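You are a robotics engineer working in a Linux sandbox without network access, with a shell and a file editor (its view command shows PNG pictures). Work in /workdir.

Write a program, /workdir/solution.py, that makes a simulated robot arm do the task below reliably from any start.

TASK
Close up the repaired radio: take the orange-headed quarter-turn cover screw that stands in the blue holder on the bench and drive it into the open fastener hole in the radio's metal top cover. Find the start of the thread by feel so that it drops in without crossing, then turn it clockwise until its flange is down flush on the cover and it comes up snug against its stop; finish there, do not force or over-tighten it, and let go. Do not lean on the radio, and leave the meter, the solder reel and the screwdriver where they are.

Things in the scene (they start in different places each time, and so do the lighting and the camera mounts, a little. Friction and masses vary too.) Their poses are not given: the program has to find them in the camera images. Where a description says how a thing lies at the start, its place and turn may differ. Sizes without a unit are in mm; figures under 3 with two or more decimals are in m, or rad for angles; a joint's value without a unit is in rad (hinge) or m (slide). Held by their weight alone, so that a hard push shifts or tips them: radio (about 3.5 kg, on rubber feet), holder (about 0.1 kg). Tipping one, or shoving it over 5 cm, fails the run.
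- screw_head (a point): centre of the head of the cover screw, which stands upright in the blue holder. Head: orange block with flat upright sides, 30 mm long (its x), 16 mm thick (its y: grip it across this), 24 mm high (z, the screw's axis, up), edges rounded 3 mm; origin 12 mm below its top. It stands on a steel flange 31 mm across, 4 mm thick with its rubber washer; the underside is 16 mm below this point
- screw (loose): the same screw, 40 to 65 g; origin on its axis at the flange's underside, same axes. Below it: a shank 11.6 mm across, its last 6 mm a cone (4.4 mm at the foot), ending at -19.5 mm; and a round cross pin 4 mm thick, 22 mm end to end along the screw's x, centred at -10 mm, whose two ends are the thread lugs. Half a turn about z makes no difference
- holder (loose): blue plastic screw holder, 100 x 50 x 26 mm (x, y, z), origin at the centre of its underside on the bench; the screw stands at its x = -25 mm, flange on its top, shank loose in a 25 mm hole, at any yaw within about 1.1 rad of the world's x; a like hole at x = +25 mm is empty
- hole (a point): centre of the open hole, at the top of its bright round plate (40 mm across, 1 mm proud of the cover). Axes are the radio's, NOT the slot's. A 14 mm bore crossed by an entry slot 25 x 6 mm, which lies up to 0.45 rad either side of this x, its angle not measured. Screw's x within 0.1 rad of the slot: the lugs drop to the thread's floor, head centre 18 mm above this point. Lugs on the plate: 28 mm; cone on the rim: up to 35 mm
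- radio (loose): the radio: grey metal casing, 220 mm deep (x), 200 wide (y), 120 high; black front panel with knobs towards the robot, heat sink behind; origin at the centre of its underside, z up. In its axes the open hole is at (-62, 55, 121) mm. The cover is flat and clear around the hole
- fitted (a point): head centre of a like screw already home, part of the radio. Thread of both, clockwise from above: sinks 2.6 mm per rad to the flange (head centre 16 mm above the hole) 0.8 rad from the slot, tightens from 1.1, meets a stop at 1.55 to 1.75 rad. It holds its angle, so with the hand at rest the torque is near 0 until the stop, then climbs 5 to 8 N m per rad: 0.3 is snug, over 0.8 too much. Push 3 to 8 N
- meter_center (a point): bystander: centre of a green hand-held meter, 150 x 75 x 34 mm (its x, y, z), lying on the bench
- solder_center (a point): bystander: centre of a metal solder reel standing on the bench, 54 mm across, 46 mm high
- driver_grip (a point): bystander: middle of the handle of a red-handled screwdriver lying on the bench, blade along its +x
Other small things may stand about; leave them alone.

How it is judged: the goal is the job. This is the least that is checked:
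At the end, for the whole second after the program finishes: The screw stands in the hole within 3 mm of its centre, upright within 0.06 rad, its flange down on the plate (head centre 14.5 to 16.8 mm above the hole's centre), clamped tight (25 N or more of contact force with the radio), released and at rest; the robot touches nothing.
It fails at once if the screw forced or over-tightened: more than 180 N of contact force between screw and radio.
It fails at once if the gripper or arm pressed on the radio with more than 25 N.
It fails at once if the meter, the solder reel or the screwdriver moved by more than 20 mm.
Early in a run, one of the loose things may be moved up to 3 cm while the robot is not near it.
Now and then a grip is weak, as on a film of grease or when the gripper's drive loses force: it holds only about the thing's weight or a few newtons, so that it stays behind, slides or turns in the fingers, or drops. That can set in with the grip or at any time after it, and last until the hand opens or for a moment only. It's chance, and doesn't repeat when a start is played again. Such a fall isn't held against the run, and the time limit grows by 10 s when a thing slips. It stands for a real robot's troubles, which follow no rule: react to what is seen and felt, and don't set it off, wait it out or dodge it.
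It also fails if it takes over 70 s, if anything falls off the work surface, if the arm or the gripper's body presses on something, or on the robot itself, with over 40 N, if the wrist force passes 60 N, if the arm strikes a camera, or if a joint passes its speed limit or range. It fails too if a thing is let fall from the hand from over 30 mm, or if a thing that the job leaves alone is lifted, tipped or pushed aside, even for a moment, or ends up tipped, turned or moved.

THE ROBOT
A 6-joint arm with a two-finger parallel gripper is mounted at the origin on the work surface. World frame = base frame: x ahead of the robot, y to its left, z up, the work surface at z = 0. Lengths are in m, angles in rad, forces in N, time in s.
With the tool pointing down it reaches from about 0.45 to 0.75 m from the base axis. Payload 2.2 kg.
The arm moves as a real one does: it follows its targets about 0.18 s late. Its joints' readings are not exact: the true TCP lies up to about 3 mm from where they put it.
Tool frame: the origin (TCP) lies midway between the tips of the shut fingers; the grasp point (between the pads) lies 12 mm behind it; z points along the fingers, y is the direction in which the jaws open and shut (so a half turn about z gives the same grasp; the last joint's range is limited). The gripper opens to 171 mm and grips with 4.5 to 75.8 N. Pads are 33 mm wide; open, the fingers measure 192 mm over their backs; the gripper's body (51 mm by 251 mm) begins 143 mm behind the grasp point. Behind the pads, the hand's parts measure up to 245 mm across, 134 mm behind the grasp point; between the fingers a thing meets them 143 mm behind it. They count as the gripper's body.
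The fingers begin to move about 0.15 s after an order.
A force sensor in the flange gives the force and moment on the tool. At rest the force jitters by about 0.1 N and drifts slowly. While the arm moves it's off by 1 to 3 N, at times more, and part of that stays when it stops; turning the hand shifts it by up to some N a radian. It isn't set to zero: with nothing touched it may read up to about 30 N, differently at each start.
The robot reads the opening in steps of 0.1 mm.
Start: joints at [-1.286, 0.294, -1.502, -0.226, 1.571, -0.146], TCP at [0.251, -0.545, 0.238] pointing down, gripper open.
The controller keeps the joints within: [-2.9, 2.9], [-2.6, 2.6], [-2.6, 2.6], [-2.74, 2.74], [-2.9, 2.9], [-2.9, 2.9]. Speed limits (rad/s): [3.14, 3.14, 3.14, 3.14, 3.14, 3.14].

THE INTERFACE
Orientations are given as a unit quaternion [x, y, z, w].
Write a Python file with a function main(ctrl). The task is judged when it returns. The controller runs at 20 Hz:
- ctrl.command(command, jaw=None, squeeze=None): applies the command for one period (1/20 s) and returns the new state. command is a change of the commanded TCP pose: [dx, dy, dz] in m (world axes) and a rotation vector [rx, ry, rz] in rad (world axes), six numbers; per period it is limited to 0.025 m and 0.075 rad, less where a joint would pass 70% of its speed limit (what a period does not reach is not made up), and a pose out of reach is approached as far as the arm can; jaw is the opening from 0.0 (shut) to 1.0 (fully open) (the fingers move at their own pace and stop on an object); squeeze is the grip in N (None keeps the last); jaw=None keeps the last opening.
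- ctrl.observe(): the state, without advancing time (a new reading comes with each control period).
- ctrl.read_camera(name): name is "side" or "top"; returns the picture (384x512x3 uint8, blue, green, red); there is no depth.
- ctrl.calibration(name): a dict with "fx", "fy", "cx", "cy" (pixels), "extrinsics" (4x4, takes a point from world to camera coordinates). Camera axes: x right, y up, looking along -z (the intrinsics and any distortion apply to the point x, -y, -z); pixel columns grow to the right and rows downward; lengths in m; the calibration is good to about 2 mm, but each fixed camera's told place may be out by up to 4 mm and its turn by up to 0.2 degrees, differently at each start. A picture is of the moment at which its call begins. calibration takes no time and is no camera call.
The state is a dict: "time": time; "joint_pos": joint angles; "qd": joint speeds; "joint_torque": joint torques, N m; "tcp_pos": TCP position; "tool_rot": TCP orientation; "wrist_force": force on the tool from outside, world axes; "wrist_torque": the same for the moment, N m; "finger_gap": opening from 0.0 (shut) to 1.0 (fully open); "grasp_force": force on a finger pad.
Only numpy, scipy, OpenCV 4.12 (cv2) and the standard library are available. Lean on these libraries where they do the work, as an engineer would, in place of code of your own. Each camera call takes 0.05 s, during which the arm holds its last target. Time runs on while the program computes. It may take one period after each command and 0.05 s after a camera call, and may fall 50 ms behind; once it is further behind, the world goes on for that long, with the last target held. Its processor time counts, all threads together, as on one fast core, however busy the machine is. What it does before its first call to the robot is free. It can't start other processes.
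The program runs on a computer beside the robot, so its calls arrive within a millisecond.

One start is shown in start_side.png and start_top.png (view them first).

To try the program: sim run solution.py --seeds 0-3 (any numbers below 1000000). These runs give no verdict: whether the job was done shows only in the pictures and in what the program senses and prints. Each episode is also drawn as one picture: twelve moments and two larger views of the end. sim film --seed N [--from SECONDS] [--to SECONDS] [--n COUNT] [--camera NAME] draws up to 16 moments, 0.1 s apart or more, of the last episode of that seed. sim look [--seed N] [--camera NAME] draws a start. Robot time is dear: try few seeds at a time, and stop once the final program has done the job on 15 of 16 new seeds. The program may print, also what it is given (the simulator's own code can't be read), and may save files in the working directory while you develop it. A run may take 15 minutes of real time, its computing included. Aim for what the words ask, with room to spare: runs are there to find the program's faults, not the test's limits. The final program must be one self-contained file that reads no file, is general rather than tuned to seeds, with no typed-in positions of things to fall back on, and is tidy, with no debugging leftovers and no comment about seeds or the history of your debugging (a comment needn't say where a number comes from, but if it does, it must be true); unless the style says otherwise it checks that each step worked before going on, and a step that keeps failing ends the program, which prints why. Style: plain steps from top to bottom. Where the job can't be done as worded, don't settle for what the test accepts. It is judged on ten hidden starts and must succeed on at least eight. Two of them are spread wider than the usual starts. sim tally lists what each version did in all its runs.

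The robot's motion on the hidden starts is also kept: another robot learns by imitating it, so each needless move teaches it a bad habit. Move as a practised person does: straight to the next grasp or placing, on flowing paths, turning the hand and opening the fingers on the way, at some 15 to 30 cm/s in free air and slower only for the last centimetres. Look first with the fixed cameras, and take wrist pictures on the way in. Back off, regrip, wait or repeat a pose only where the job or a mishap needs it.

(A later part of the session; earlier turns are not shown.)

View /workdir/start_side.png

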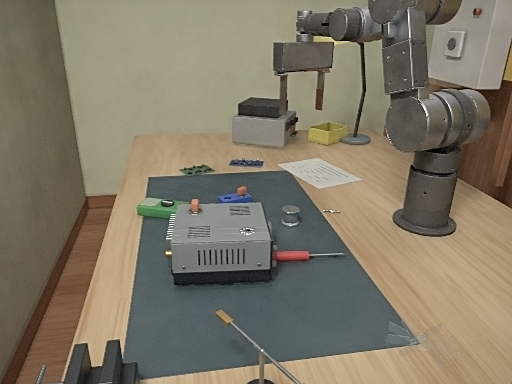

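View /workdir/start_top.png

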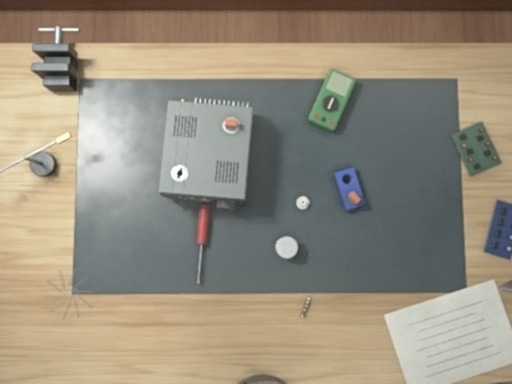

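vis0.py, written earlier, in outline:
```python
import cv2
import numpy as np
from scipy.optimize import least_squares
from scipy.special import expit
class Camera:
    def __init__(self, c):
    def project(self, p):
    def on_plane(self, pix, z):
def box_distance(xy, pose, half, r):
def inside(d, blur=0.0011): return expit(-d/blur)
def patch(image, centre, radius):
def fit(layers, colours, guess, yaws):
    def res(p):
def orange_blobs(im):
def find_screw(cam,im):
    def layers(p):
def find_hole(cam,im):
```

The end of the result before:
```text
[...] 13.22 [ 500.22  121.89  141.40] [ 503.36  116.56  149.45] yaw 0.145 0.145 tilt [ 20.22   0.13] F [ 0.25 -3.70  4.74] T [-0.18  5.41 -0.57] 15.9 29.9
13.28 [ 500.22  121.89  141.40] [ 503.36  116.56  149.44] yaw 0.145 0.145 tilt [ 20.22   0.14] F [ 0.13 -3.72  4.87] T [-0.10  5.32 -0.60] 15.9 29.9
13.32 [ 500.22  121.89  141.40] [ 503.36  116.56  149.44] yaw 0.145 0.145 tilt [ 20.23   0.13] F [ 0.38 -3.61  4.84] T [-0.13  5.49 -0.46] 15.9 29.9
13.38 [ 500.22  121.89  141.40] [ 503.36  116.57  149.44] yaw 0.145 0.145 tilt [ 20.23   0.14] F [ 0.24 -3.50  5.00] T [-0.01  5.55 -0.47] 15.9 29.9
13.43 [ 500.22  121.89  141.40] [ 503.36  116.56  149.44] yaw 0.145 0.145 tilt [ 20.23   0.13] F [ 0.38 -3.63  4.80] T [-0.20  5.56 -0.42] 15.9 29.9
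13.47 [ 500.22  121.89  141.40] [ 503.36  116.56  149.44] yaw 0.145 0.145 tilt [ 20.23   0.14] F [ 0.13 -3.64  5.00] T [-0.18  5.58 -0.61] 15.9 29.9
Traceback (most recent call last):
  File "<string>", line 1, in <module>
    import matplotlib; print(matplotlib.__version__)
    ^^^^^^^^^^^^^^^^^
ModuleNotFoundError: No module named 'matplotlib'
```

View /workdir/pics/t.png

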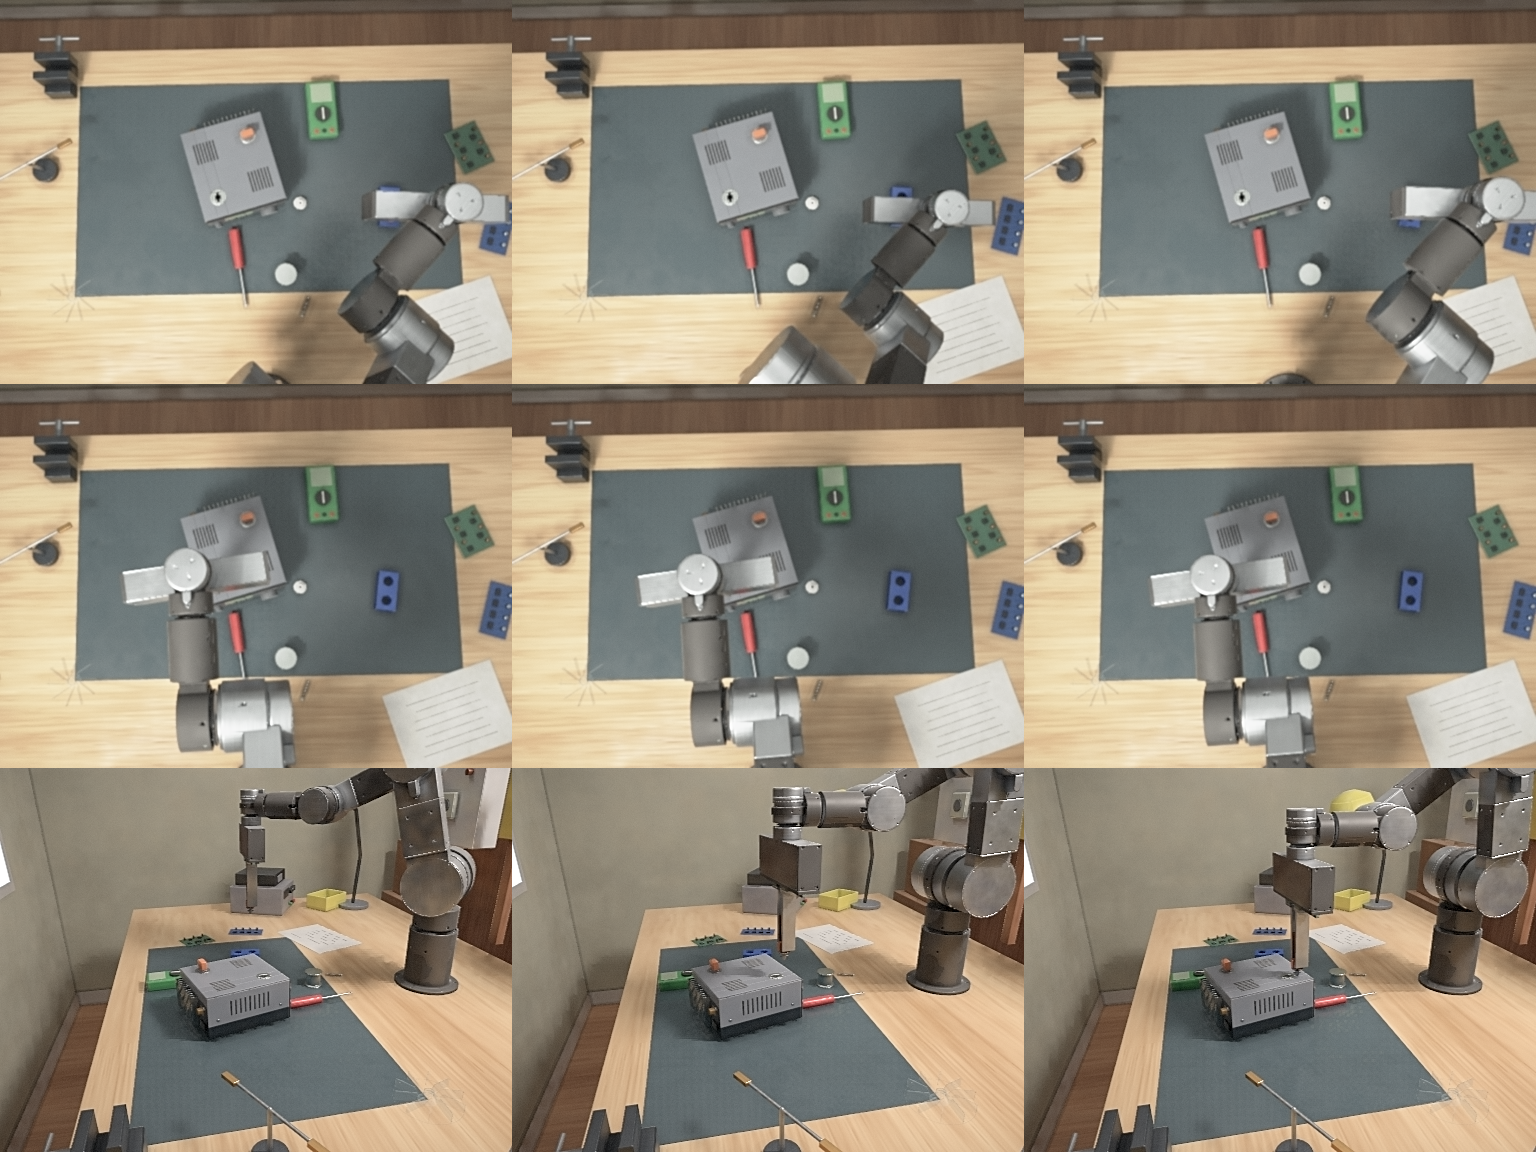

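```bash
cd /workdir; python3 - <<'E'
import pickle,cv2,numpy as np
from vis0 import *
from scipy.spatial.transform import Rotation as R
L=pickle.load(open('/workdir/logs/21749490047.pkl','rb'))
cam=Camera(L['cal']['top']); o=[]
for n,s,im in L['pics'][2::2]:
    ax=R.from_quat(s['tool_rot']).as_matrix()[:,2]
    c=cam.project(s['tcp_pos']-ax*.37); c0=np.rint(c).astype(int)
    b=cv2.copyMakeBorder(im,50,50,50,50,0)
    k=cv2.resize(b[c0[1]+10:c0[1]+90,c0[0]+10:c0[0]+90],(400,400),interpolation=cv2.INTER_CUBIC)
    for h in(.25,.3,.35,.4):
        p=(cam.project(s['tcp_pos']-ax*h)-c0+40.5)*5; cv2.circle(k,tuple(p.astype(int)),2,(0,0,255),-1)
    o.append(k)
o.append(o[0]*0)
cv2.imwrite('pics/t.png',np.vstack([np.hstack(o[:4]),np.hstack(o[4:8])]))
E
```

View /workdir/pics/t.png

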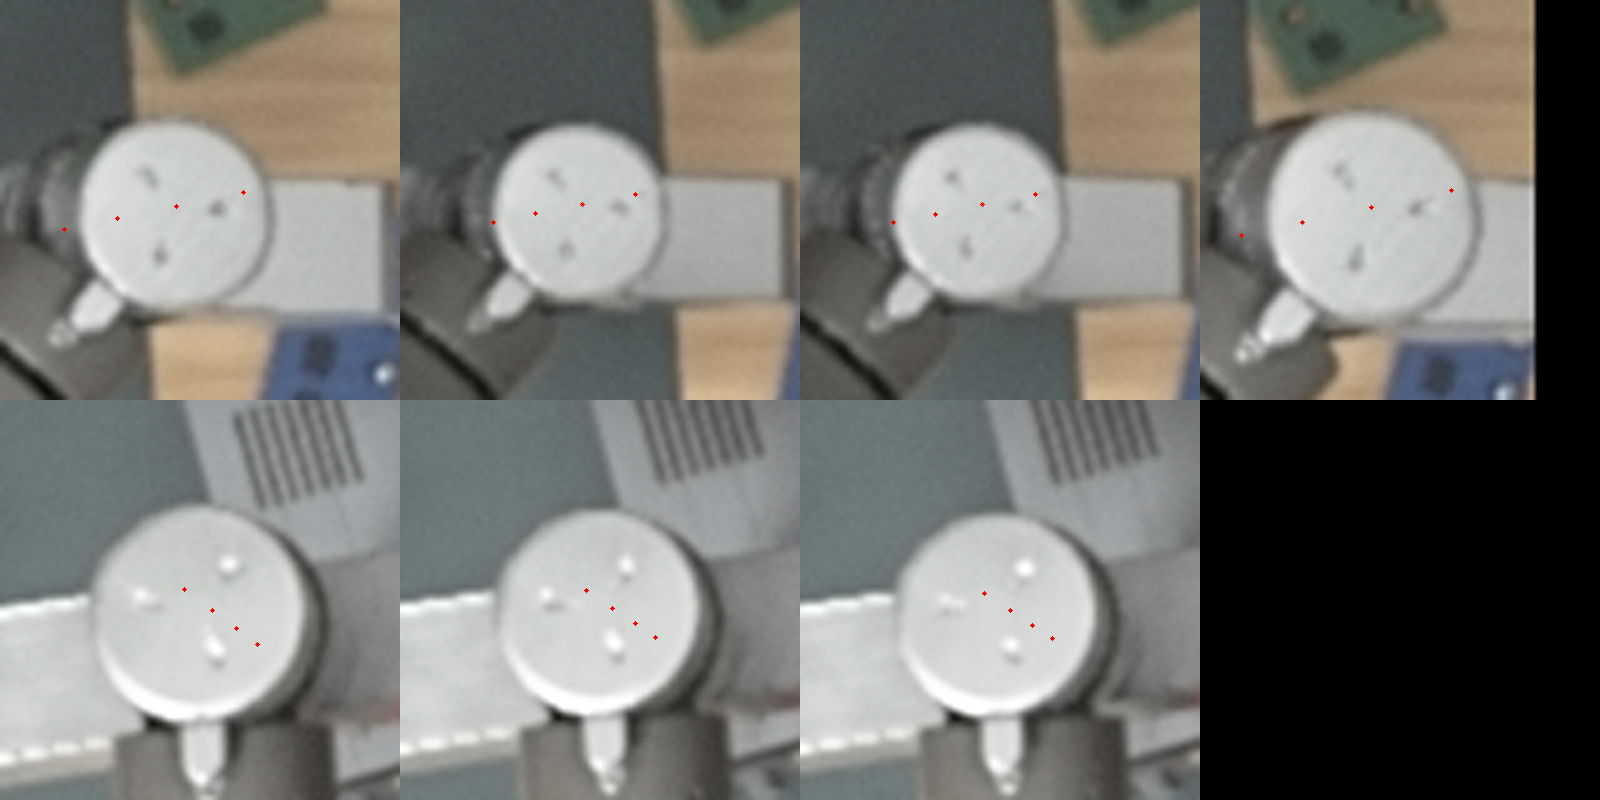

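```bash
cd /workdir; cat > capfit.py <<'E'
import pickle,cv2,numpy as np,sys,time
from vis0 import *
from scipy.ndimage import map_coordinates
from scipy.spatial.transform import Rotation as R
CAP_H,CAP_R=.355,.032
def find_cap(cam,im,s):
    c=s['tcp_pos']-R.from_quat(s['tool_rot']).as_matrix()[:,2]*CAP_H
    grey=cv2.cvtColor(im,cv2.COLOR_BGR2GRAY).astype('f4')
    a=np.linspace(0,2*np.pi,48,endpoint=False); rays=np.c_[np.cos(a),np.sin(a)]
    def sample(xy):
        pix=cam.project(np.concatenate([xy,np.full(xy.shape[:-1]+(1,),c[2])],-1))
        return map_coordinates(grey,[pix[...,1],pix[...,0]],order=1,mode='nearest')
    def drop(centre,r): return sample(centre+rays*(r-.001))-sample(centre+rays*(r+.001))
    g=np.arange(-.012,.0121,.0015); cs=c[:2]+np.stack(np.meshgrid(g,g),-1).reshape(-1,1,2)
    sc=np.clip(drop(cs,CAP_R),-20,20).mean(1); c0=cs[sc.argmax(),0]
    rs=CAP_R+np.linspace(-.003,.003,25)
    d=drop(c0,rs[:,None,None]); r=rs[d.argmax(0)]; ok=d.max(0)>8
    pts=(c0+rays*r[:,None])[ok]
    f=least_squares(lambda p:np.linalg.norm(pts-p[:2],axis=1)-p[2],[*c0,CAP_R],loss='cauchy',f_scale=.0004,x_scale=1e-3)
    return f.x[:2]-c[:2],f.x[2],sc.max(),np.sum(abs(f.fun)<.0007),(c[:2]-cam.pos[:2])/(cam.pos[2]-c[2])
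if __name__=='__main__':
  np.set_printoptions(precision=4,suppress=True)
  L=pickle.load(open(sys.argv[1],'rb')); cam=Camera(L['cal']['top'])
  for n,s,im in L['pics'][2::2]:
    t=time.time(); print(*find_cap(cam,im,s),time.time()-t)
E
OMP_NUM_THREADS=1 python3 capfit.py logs/21749490047.pkl
```

```text
[-0.003   0.0037] 0.030123929979778623 14.123883 34 [ 0.0922 -0.4224] 0.01468658447265625
[-0.0026  0.004 ] 0.03044361351058929 17.977953 28 [ 0.0813 -0.3718] 0.007257699966430664
[-0.0025  0.0039] 0.030474413289855277 17.967455 26 [ 0.0813 -0.3716] 0.00724482536315918
[-0.0026  0.0033] 0.030237450721062372 13.841388 38 [ 0.0995 -0.4547] 0.0061190128326416016
[-0.0014  0.0039] 0.03169966248521751 18.24431 37 [0.1361 0.1556] 0.0058476924896240234
[-0.0016  0.0039] 0.0317400989566761 19.088411 39 [0.1265 0.1555] 0.005632162094116211
[-0.0016  0.0039] 0.03160587074475746 18.47923 38 [0.1254 0.1543] 0.005675315856933594
```

```bash
cd /workdir; cat > solution.py <<'E'
"""Take the cover screw from its holder and drive it home in the radio's cover."""
import cv2
import numpy as np
from scipy.interpolate import BPoly
from scipy.ndimage import map_coordinates
from scipy.optimize import least_squares
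from scipy.spatial.transform import Rotation
from scipy.special import expit

# The robot. A pose is [x, y, z, yaw] of the TCP, with the tool pointing down.
DT = 0.05
START = np.array([0.251, -0.545, 0.238, -1.140])
FULL_GAP = 0.171
CAP_HEIGHT, CAP_RADIUS = 0.355, 0.031   # round cap of the wrist, on the tool's axis
STIFFNESS = np.array([5000.0, 5000.0, 6000.0])

# The parts.
HOLDER_TOP, PLATE_TOP = 0.026, 0.121
HEAD_HALF, HEAD_TOP = (0.015, 0.008), 0.028
TIP_DEPTH, LUG_DEPTH, FLOOR_DEPTH = 0.0195, 0.012, 0.002

# The job.
HOLD = 0.008                            # TCP above the flange's underside
OPEN = 0.046 / FULL_GAP
SQUEEZE = 50.0
PUSH = 5.0
SNUG = 0.35


class Failure(Exception):
    """A step that did not work."""


# ---------------------------------------------------------------- seeing

class Camera:
    def __init__(self, ctrl, name):
        cal = ctrl.calibration(name)
        pose = np.linalg.inv(cal["extrinsics"])
        self.rot, self.pos = pose[:3, :3], pose[:3, 3]
        self.focal = np.array([cal["fx"], -cal["fy"]])
        self.centre = np.array([cal["cx"], cal["cy"]])
        self.read = lambda: ctrl.read_camera(name)

    def project(self, xy, z):
        p = np.concatenate([xy, np.full_like(xy[..., :1], z)], -1)
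        p = (p - self.pos) @ self.rot
        return self.centre + self.focal * p[..., :2] / -p[..., 2:]

    def on_plane(self, pixels, z):
        n = (np.asarray(pixels, float) - self.centre) / self.focal
        ray = np.concatenate([n, -np.ones_like(n[..., :1])], -1) @ self.rot.T
        return self.pos[:2] + ray[..., :2] * (z - self.pos[2]) / ray[..., 2:]


def patch(image, centre, radius):
    """The pixels of a disc and their values."""
    v, u = np.mgrid[-radius:radius + 1, -radius:radius + 1]
    pixels = np.stack([u, v], -1)[np.hypot(u, v) <= radius] + np.rint(centre).astype(int)
    pixels = np.clip(pixels, 0, [image.shape[1] - 1, image.shape[0] - 1])
    return pixels, image[pixels[:, 1], pixels[:, 0]].astype(float)


def box(xy, pose, half, corner):
    """How far each point is covered (0 to 1, soft edge) by a rounded box at [x, y, yaw]."""
    c, s = np.cos(pose[2]), np.sin(pose[2])
    q = np.abs((xy - pose[:2]) @ [[c, -s], [s, c]]) - half + corner
    distance = np.linalg.norm(np.maximum(q, 0), axis=-1) + np.minimum(q.max(-1), 0) - corner
    return expit(-distance / 0.0011)


def disc(xy, pose, radius):
    return box(xy, pose, (radius, radius), radius)


def fit_shapes(shapes, colours, xy):
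    """The [x, y, yaw] at which evenly coloured shapes best explain a patch."""
    def residual(pose):
        cover = np.column_stack([np.ones(len(colours)), *shapes(pose)])
        return (cover @ np.linalg.lstsq(cover, colours, rcond=None)[0] - colours).ravel()

    guesses = [np.array([*xy, yaw]) for yaw in np.arange(-1.5, 1.6, 0.3)]
    guess = min(guesses, key=lambda pose: np.sum(residual(pose) ** 2))
    return least_squares(residual, guess, x_scale=[1e-3, 1e-3, 0.1], ftol=1e-3, max_nfev=10).x


def find_screw(camera, image):
    """[x, y, yaw] of the orange head that is surrounded by blue, or None."""
    lab = cv2.cvtColor(image, cv2.COLOR_BGR2Lab)
    orange = cv2.inRange(lab, (50, 140, 135), (255, 255, 255))
    blue = cv2.inRange(lab, (0, 0, 0), (255, 255, 116))
    _, _, stats, centres = cv2.connectedComponentsWithStats(orange)
    heads = [(patch(blue, c, 14)[1].mean() / 255, tuple(c))
             for c, area in zip(centres, stats[:, cv2.CC_STAT_AREA]) if 35 < area < 200]
    blueness, centre = max(heads, default=(0, None))
    if blueness < 0.2:
        return None
    pixels, colours = patch(image, centre, 9)
    heights = HOLDER_TOP + np.linspace(HEAD_TOP - 0.0015, 0.004, 4)
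    slices = np.array([camera.on_plane(pixels, z) for z in heights])

    def shapes(pose):
        head = box(slices, pose, HEAD_HALF, 0.003)
        outline = head.max(0)
        return head[0], outline, disc(slices[-1], pose, 0.0155) * (1 - outline)

    return fit_shapes(shapes, colours, camera.on_plane(centre, heights[1]))


def find_hole(camera, image):
    """[x, y, yaw] of the dark bore and its slot in the bright plate, or None."""
    smooth = cv2.blur(image, (3, 3))
    blue, green, red = cv2.split(smooth)
    circle = cv2.circle(np.zeros((15, 15), np.uint8), (7, 7), 7, 1)
    ring = cv2.erode(cv2.min(cv2.min(blue, green), red), circle).astype(np.float32)
    core = cv2.max(cv2.max(blue, green), red).astype(np.float32)
    _, contrast, _, centre = cv2.minMaxLoc((ring - core) / (ring + core + 40))
    if contrast < 0.35:
        return None
    pixels, colours = patch(image, centre, 7)
    xy = camera.on_plane(pixels, PLATE_TOP)

    def shapes(pose):
        bore = disc(xy, pose, 0.007)
        return bore, box(xy, pose, (0.0125, 0.003), 0.0005) * (1 - bore)

    return fit_shapes(shapes, colours, camera.on_plane(centre, PLATE_TOP))


def find_hand_error(camera, image, state):
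    """Where the camera sees the wrist's cap less where the joints put it, or None."""
    cap = state["tcp_pos"] - Rotation.from_quat(state["tool_rot"]).apply([0, 0, CAP_HEIGHT])
    grey = cv2.cvtColor(image, cv2.COLOR_BGR2GRAY).astype(np.float32)
    angles = np.linspace(0, 2 * np.pi, 48, endpoint=False)
    rays = np.column_stack([np.cos(angles), np.sin(angles)])

    def edge(centre, radius):
        inner, outer = (camera.project(centre + rays * (radius + d), cap[2]) for d in (-0.001, 0.001))
        inner, outer = (map_coordinates(grey, [p[..., 1], p[..., 0]], order=1, mode="nearest")
                        for p in (inner, outer))
        return inner - outer

    steps = np.linspace(-0.012, 0.012, 17)
    centres = cap[:2] + np.stack(np.meshgrid(steps, steps), -1).reshape(-1, 1, 2)
    centre = centres[np.clip(edge(centres, CAP_RADIUS), -20, 20).mean(1).argmax(), 0]
    radii = CAP_RADIUS + np.linspace(-0.003, 0.003, 25)
    strength = edge(centre, radii[:, None, None])
    rim = (centre + rays * radii[strength.argmax(0), None])[strength.max(0) > 8]
    if len(rim) < 24:
        return None
    fit = least_squares(lambda c: np.linalg.norm(rim - c[:2], axis=1) - c[2], [*centre, CAP_RADIUS],
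                        loss="cauchy", f_scale=0.0004, x_scale=1e-3, max_nfev=20)
    return fit.x[:2] - cap[:2] if np.sum(np.abs(fit.fun) < 0.001) >= 20 else None


# ---------------------------------------------------------------- moving

def wrap(angle, period=2 * np.pi):
    return (angle + period / 2) % period - period / 2


def ease(u):
    u = np.clip(u, 0, 1)
    return u * u * (3 - 2 * u)


def plan(start, controls, end, speed=0.28):
    """One pose per period along a Bezier curve, from rest to rest, turning on the way."""
    points = np.array([start[:3], *controls, end[:3]])
    curve = BPoly(points[:, None], [0, 1])(np.linspace(0, 1, 300))
    along = np.r_[0, np.cumsum(np.linalg.norm(np.diff(curve, axis=0), axis=1))]
    v = np.minimum(speed, np.sqrt(np.minimum(1.2 * along, 0.7 * (along[-1] - along))))
    times = np.r_[0, np.cumsum(np.diff(along) / np.maximum((v[1:] + v[:-1]) / 2, 1e-6))]
    turn = end[3] - start[3]
    count = int(max(times[-1], 1.6 * abs(turn)) / DT) + 1
    u = np.arange(1, count + 1) / count
    xyz = [np.interp(u * times[-1], times, axis) for axis in curve.T]
    return np.column_stack([*xyz, start[3] + turn * ease(u / 0.8)])


def bend(path, shift):
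    """The path, eased over to an end that lies `shift` = [x, y, yaw] away."""
    weight = ease(np.arange(1, len(path) + 1) / (0.7 * len(path)))
    return path + np.outer(weight, np.insert(shift, 2, 0))


class Arm:
    def __init__(self, ctrl):
        self.ctrl = ctrl
        self.state = ctrl.observe()
        self.target = START.copy()
        self.lagged = START.copy()      # the target as late as the arm follows it
        self.wrenches = []
        self.zero = np.zeros(6)

    def step(self, pose=None, jaw=None):
        change = np.zeros(4) if pose is None else pose - self.target
        change[:3] *= min(1, 0.02 / (np.linalg.norm(change[:3]) + 1e-12))
        change[3] = np.clip(change[3], -0.07, 0.07)
        self.state = self.ctrl.command([*change[:3], 0, 0, change[3]], jaw=jaw, squeeze=SQUEEZE)
        self.lagged += 0.3 * (self.target - self.lagged)
        self.target = self.target + change
        self.wrenches.append(np.r_[self.state["wrist_force"], self.state["wrist_torque"]])

    def wait(self, seconds, jaw=None):
        for _ in range(round(seconds / DT)):
            self.step(jaw=jaw)

    def follow(self, path, jaw=None, leave=0.0):
        """Follow the path until `leave` metres of it remain, and return that rest."""
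        for i, pose in enumerate(path):
            if np.linalg.norm(path[-1, :3] - pose[:3]) < leave:
                return path[i:]
            self.step(pose, jaw)
        return path[:0]

    def tare(self):
        self.zero = np.mean(self.wrenches[-3:], axis=0)

    def press(self, push, turn=0.0, slide=None, give=1.0):
        """One period of pushing down with `push` N while giving way to forces from the side."""
        force = self.force
        pose = self.target.copy()
        if slide is not None:
            pose[:2] += slide
        elif give:
            side = force[:2] * max(0, 1 - 0.6 / (np.linalg.norm(force[:2]) + 1e-9))
            pose[:2] += give * 0.25 * side / STIFFNESS[:2]
        sink = pose[2] - 0.012 * DT
        pose[2] = sink if force[2] < 1.2 else max(sink, self.lagged[2] + (force[2] - push) / STIFFNESS[2])
        pose[3] += turn
        self.step(pose)

    @property
    def force(self):
        return (self.wrenches[-1] - self.zero)[:3]

    @property
    def torque(self):
        return (np.mean(self.wrenches[-2:], axis=0) - self.zero)[5]

    @property
    def z(self):
        return self.state["tcp_pos"][2]

    @property
    def yaw(self):
        x = Rotation.from_quat(self.state["tool_rot"]).apply([1, 0, 0])
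        return self.target[3] + wrap(np.arctan2(x[1], x[0]) - self.target[3])

    @property
    def gap(self):
        return self.state["finger_gap"] * FULL_GAP


def main(ctrl):
    np.set_printoptions(precision=4, suppress=True)
    arm, camera = Arm(ctrl), Camera(ctrl, "top")
    image = camera.read()
    screw, hole = find_screw(camera, image), find_hole(camera, image)
    print('first', screw, hole)
    grasp = np.array([*screw[:2], HOLDER_TOP + HOLD, screw[2]])
    path = plan(arm.target, [[*screw[:2], 0.20], [*screw[:2], 0.13]], grasp)
    for leave in (0.30, 0.22, 0.15):
        path = arm.follow(path, OPEN, leave=leave)
        image = camera.read()
        again = find_screw(camera, image)
        print(arm.state['time'], arm.state['tcp_pos'], again, find_hole(camera, image))
        if again is not None:
            path = bend(path, again - screw)
            screw = again
    path = arm.follow(path, leave=0.05)
    error = find_hand_error(camera, camera.read(), arm.state)
    print('err', error)
    arm.follow(bend(path, [*-error, 0]))
    arm.wait(0.35, jaw=0)
    image = camera.read()
    hole = find_hole(camera, image)
    print('err', find_hand_error(camera, image, arm.state), 'hole', hole)
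    arm.wait(0.2)
    print('grip', arm.gap, arm.state['grasp_force'])
    above = np.array([*(hole[:2] - error), PLATE_TOP + TIP_DEPTH + HOLD + 0.005, hole[2]])
    here = arm.target[:2]
    path = plan(arm.target, [[*here, 0.19], [*here, 0.25], [*above[:2], 0.22], [*above[:2], 0.21]], above)
    path = arm.follow(path, leave=0.025)
    error2 = find_hand_error(camera, camera.read(), arm.state)
    print('err', error2)
    arm.follow(bend(path, [*(error - error2), 0]))
    arm.wait(0.35)
    print('err', find_hand_error(camera, camera.read(), arm.state))
    arm.tare()
    p0 = arm.state['tcp_pos']
    for i in range(60):
        arm.press(PUSH)
        if arm.z < 0.134 and arm.force[2] > 3:
            break
    print('in', arm.state['time'], arm.z, arm.state['tcp_pos'] - p0, arm.force, arm.gap)
    if arm.z > 0.135:
        return
    y0 = arm.yaw
    while y0 - arm.target[3] < 2.0:
        arm.press(PUSH, turn=-DT * (0.9 if y0 - arm.target[3] < 1.35 else 0.2), give=0)
        if arm.torque > SNUG and y0 - arm.yaw > 1.3:
            break
    for i in range(10):
        arm.press(PUSH, give=0)
    print('end', arm.state['time'], y0 - arm.yaw, arm.torque, arm.z, arm.force)
    arm.wait(0.4, jaw=OPEN)
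    arm.follow(plan(arm.target, [], arm.target + [0, 0, 0.07, 0]))
    arm.wait(0.2)
    ctrl.read_camera('side')
E
cat > dev.sh <<'E'
#!/bin/bash
cat solution.py ${2:-/dev/null} logwrap.py > dev.py; sim run dev.py --seeds $1
E
chmod +x dev.sh; ./dev.sh 0-3
```

```text
seed 0: ran (15.35 s, 0.05 s of it while the program computed)
  peaks (forces smoothed over 0.04 s; joint_speed as a share of its limit): {'wrist_N': 8.68, 'joint_speed': 0.29}
  printed:
    first [ 0.5747 -0.1627 -0.5389] [0.5895 0.205  0.0004]
    1.25 [ 0.3834 -0.3886  0.218 ] [ 0.5747 -0.1626 -0.5545] [0.5895 0.205  0.0047]
    1.65 [ 0.4453 -0.3156  0.2032] [ 0.575  -0.1624 -0.5805] [ 0.5895  0.205  -0.001 ]
    2.0 [ 0.4967 -0.2535  0.1819] [ 0.5749 -0.1623 -0.5724] [0.5895 0.205  0.0054]
    err [ 0.0042 -0.0027]
    err [ 0.0041 -0.0021] hole [0.5927 0.1879 0.0297]
    grip 0.01576627581379069 50.000492334365845
    err [0.0064 0.0006]
    err [0.006  0.0007]
    in 8.75 0.13253184847547766 [-0.0008  0.0009 -0.0223] [-1.8582  1.0602  3.3996] 0.01576627581379069
    end 12.6 1.751085981671363 0.4602770403315865 0.13063278682242058 [12.5926  6.4868  5.0159]
    LOG /workdir/logs/22077122900.pkl
seed 1: ran (14.76 s, 0.06 s of it while the program computed)
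  peaks (forces smoothed over 0.04 s; joint_speed as a share of its limit): {'wrist_N': 9.96, 'joint_speed': 0.29}
  printed:
    first [ 0.4773 -0.325  -0.0452] [0.5019 0.116  0.1525]
    0.6583 [ 0.2827 -0.5136  0.232 ] [ 0.4772 -0.3249 -0.0365] [0.5019 0.116  0.156 ]
    1.0083 [ 0.3379 -0.4605  0.2192] [ 0.4769 -0.3247 -0.0462] [0.5019 0.116  0.1517]
    1.4083 [ 0.4038 -0.3971  0.1947] [ 0.4773 -0.3247 -0.0266] [0.5019 0.116  0.1534]
    err [-0.0028  0.0035]
    err [-0.0025  0.0043] hole [0.5249 0.1056 0.1291]
    grip 0.01576627581379069 49.947216510772705
    err [-0.0013  0.0037]
    err [-0.0012  0.0036]
    in 8.2583 0.13276339600143958 [ 0.0004 -0.0001 -0.0221] [-0.4909 -0.7464  4.022 ] 0.01576627581379069
    end 12.0083 1.7332162178806998 0.43306354101603783 0.13077605211884058 [ 5.9318 -3.3859  5.083 ]
    LOG /workdir/logs/22072292550.pkl
seed 2: ran (15.66 s, 0.06 s of it while the program computed)
  peaks (forces smoothed over 0.04 s; joint_speed as a share of its limit): {'wrist_N': 9.69, 'joint_speed': 0.29}
  printed:
    first [ 0.605  -0.161  -0.8868] [ 0.6099  0.2131 -0.2921]
    1.3083 [ 0.4007 -0.3825  0.2171] [ 0.6055 -0.161  -0.8861] [ 0.6244  0.2231 -0.2714]
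    1.7083 [ 0.4659 -0.3111  0.2018] [ 0.6053 -0.1611 -0.8676] [ 0.6245  0.2231 -0.276 ]
    2.0583 [ 0.521  -0.2513  0.1816] [ 0.6054 -0.161  -0.8751] [ 0.6244  0.2231 -0.2664]
    err [ 0.0055 -0.0039]
    err [ 0.0056 -0.0035] hole [ 0.6244  0.2231 -0.2695]
    grip 0.01576627581379069 49.999905824661255
    err [0.0073 0.0002]
    err [0.0064 0.0012]
    in 8.9083 0.13255063585258475 [-0.0002  0.0011 -0.0223] [-0.4853  1.7322  3.8843] 0.01576627581379069
    end 12.9083 1.7825880482208172 0.444216046293942 0.13060573236854994 [5.683  2.3705 4.36  ]
    LOG /workdir/logs/22078526522.pkl
seed 3: ran (11.47 s, 0.07 s of it while the program computed)
  peaks (forces smoothed over 0.04 s; joint_speed as a share of its limit): {'wrist_N': 5.4, 'joint_speed': 0.33}
  printed:
    first [ 0.4347 -0.1927  0.6852] [0.456  0.2818 0.3116]
    1.0667 [ 0.3032 -0.4441  0.2255] [ 0.4347 -0.1927  0.6882] [0.456  0.2818 0.302 ]
    1.5167 [ 0.3451 -0.3639  0.2103] [ 0.4346 -0.1926  0.6968] [0.456  0.2818 0.3122]
    1.9667 [ 0.3861 -0.286   0.1862] [ 0.4347 -0.1926  0.6959] [0.477  0.2733 0.4368]
    err [-0.0002 -0.0043]
    err [-0.0006 -0.0041] hole [0.477  0.2733 0.4422]
    grip 0.01576627581379069 50.00093221664429
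    err [ 0.0046 -0.0008]
    err [ 0.0048 -0.0008]
    in 10.1667 0.13604413525437092 [ 0.0027  0.0038 -0.0187] [ 0.7338 -1.0258  1.2386] 0.01576627581379069
    LOG /workdir/logs/22070589126.pkl
seed 0 drawn, picture: /workdir/pics/film_11_0.png
seed 1 drawn, picture: /workdir/pics/film_11_1.png
seed 2 drawn, picture: /workdir/pics/film_11_2.png
seed 3 drawn, picture: /workdir/pics/film_11_3.png
4 run
```

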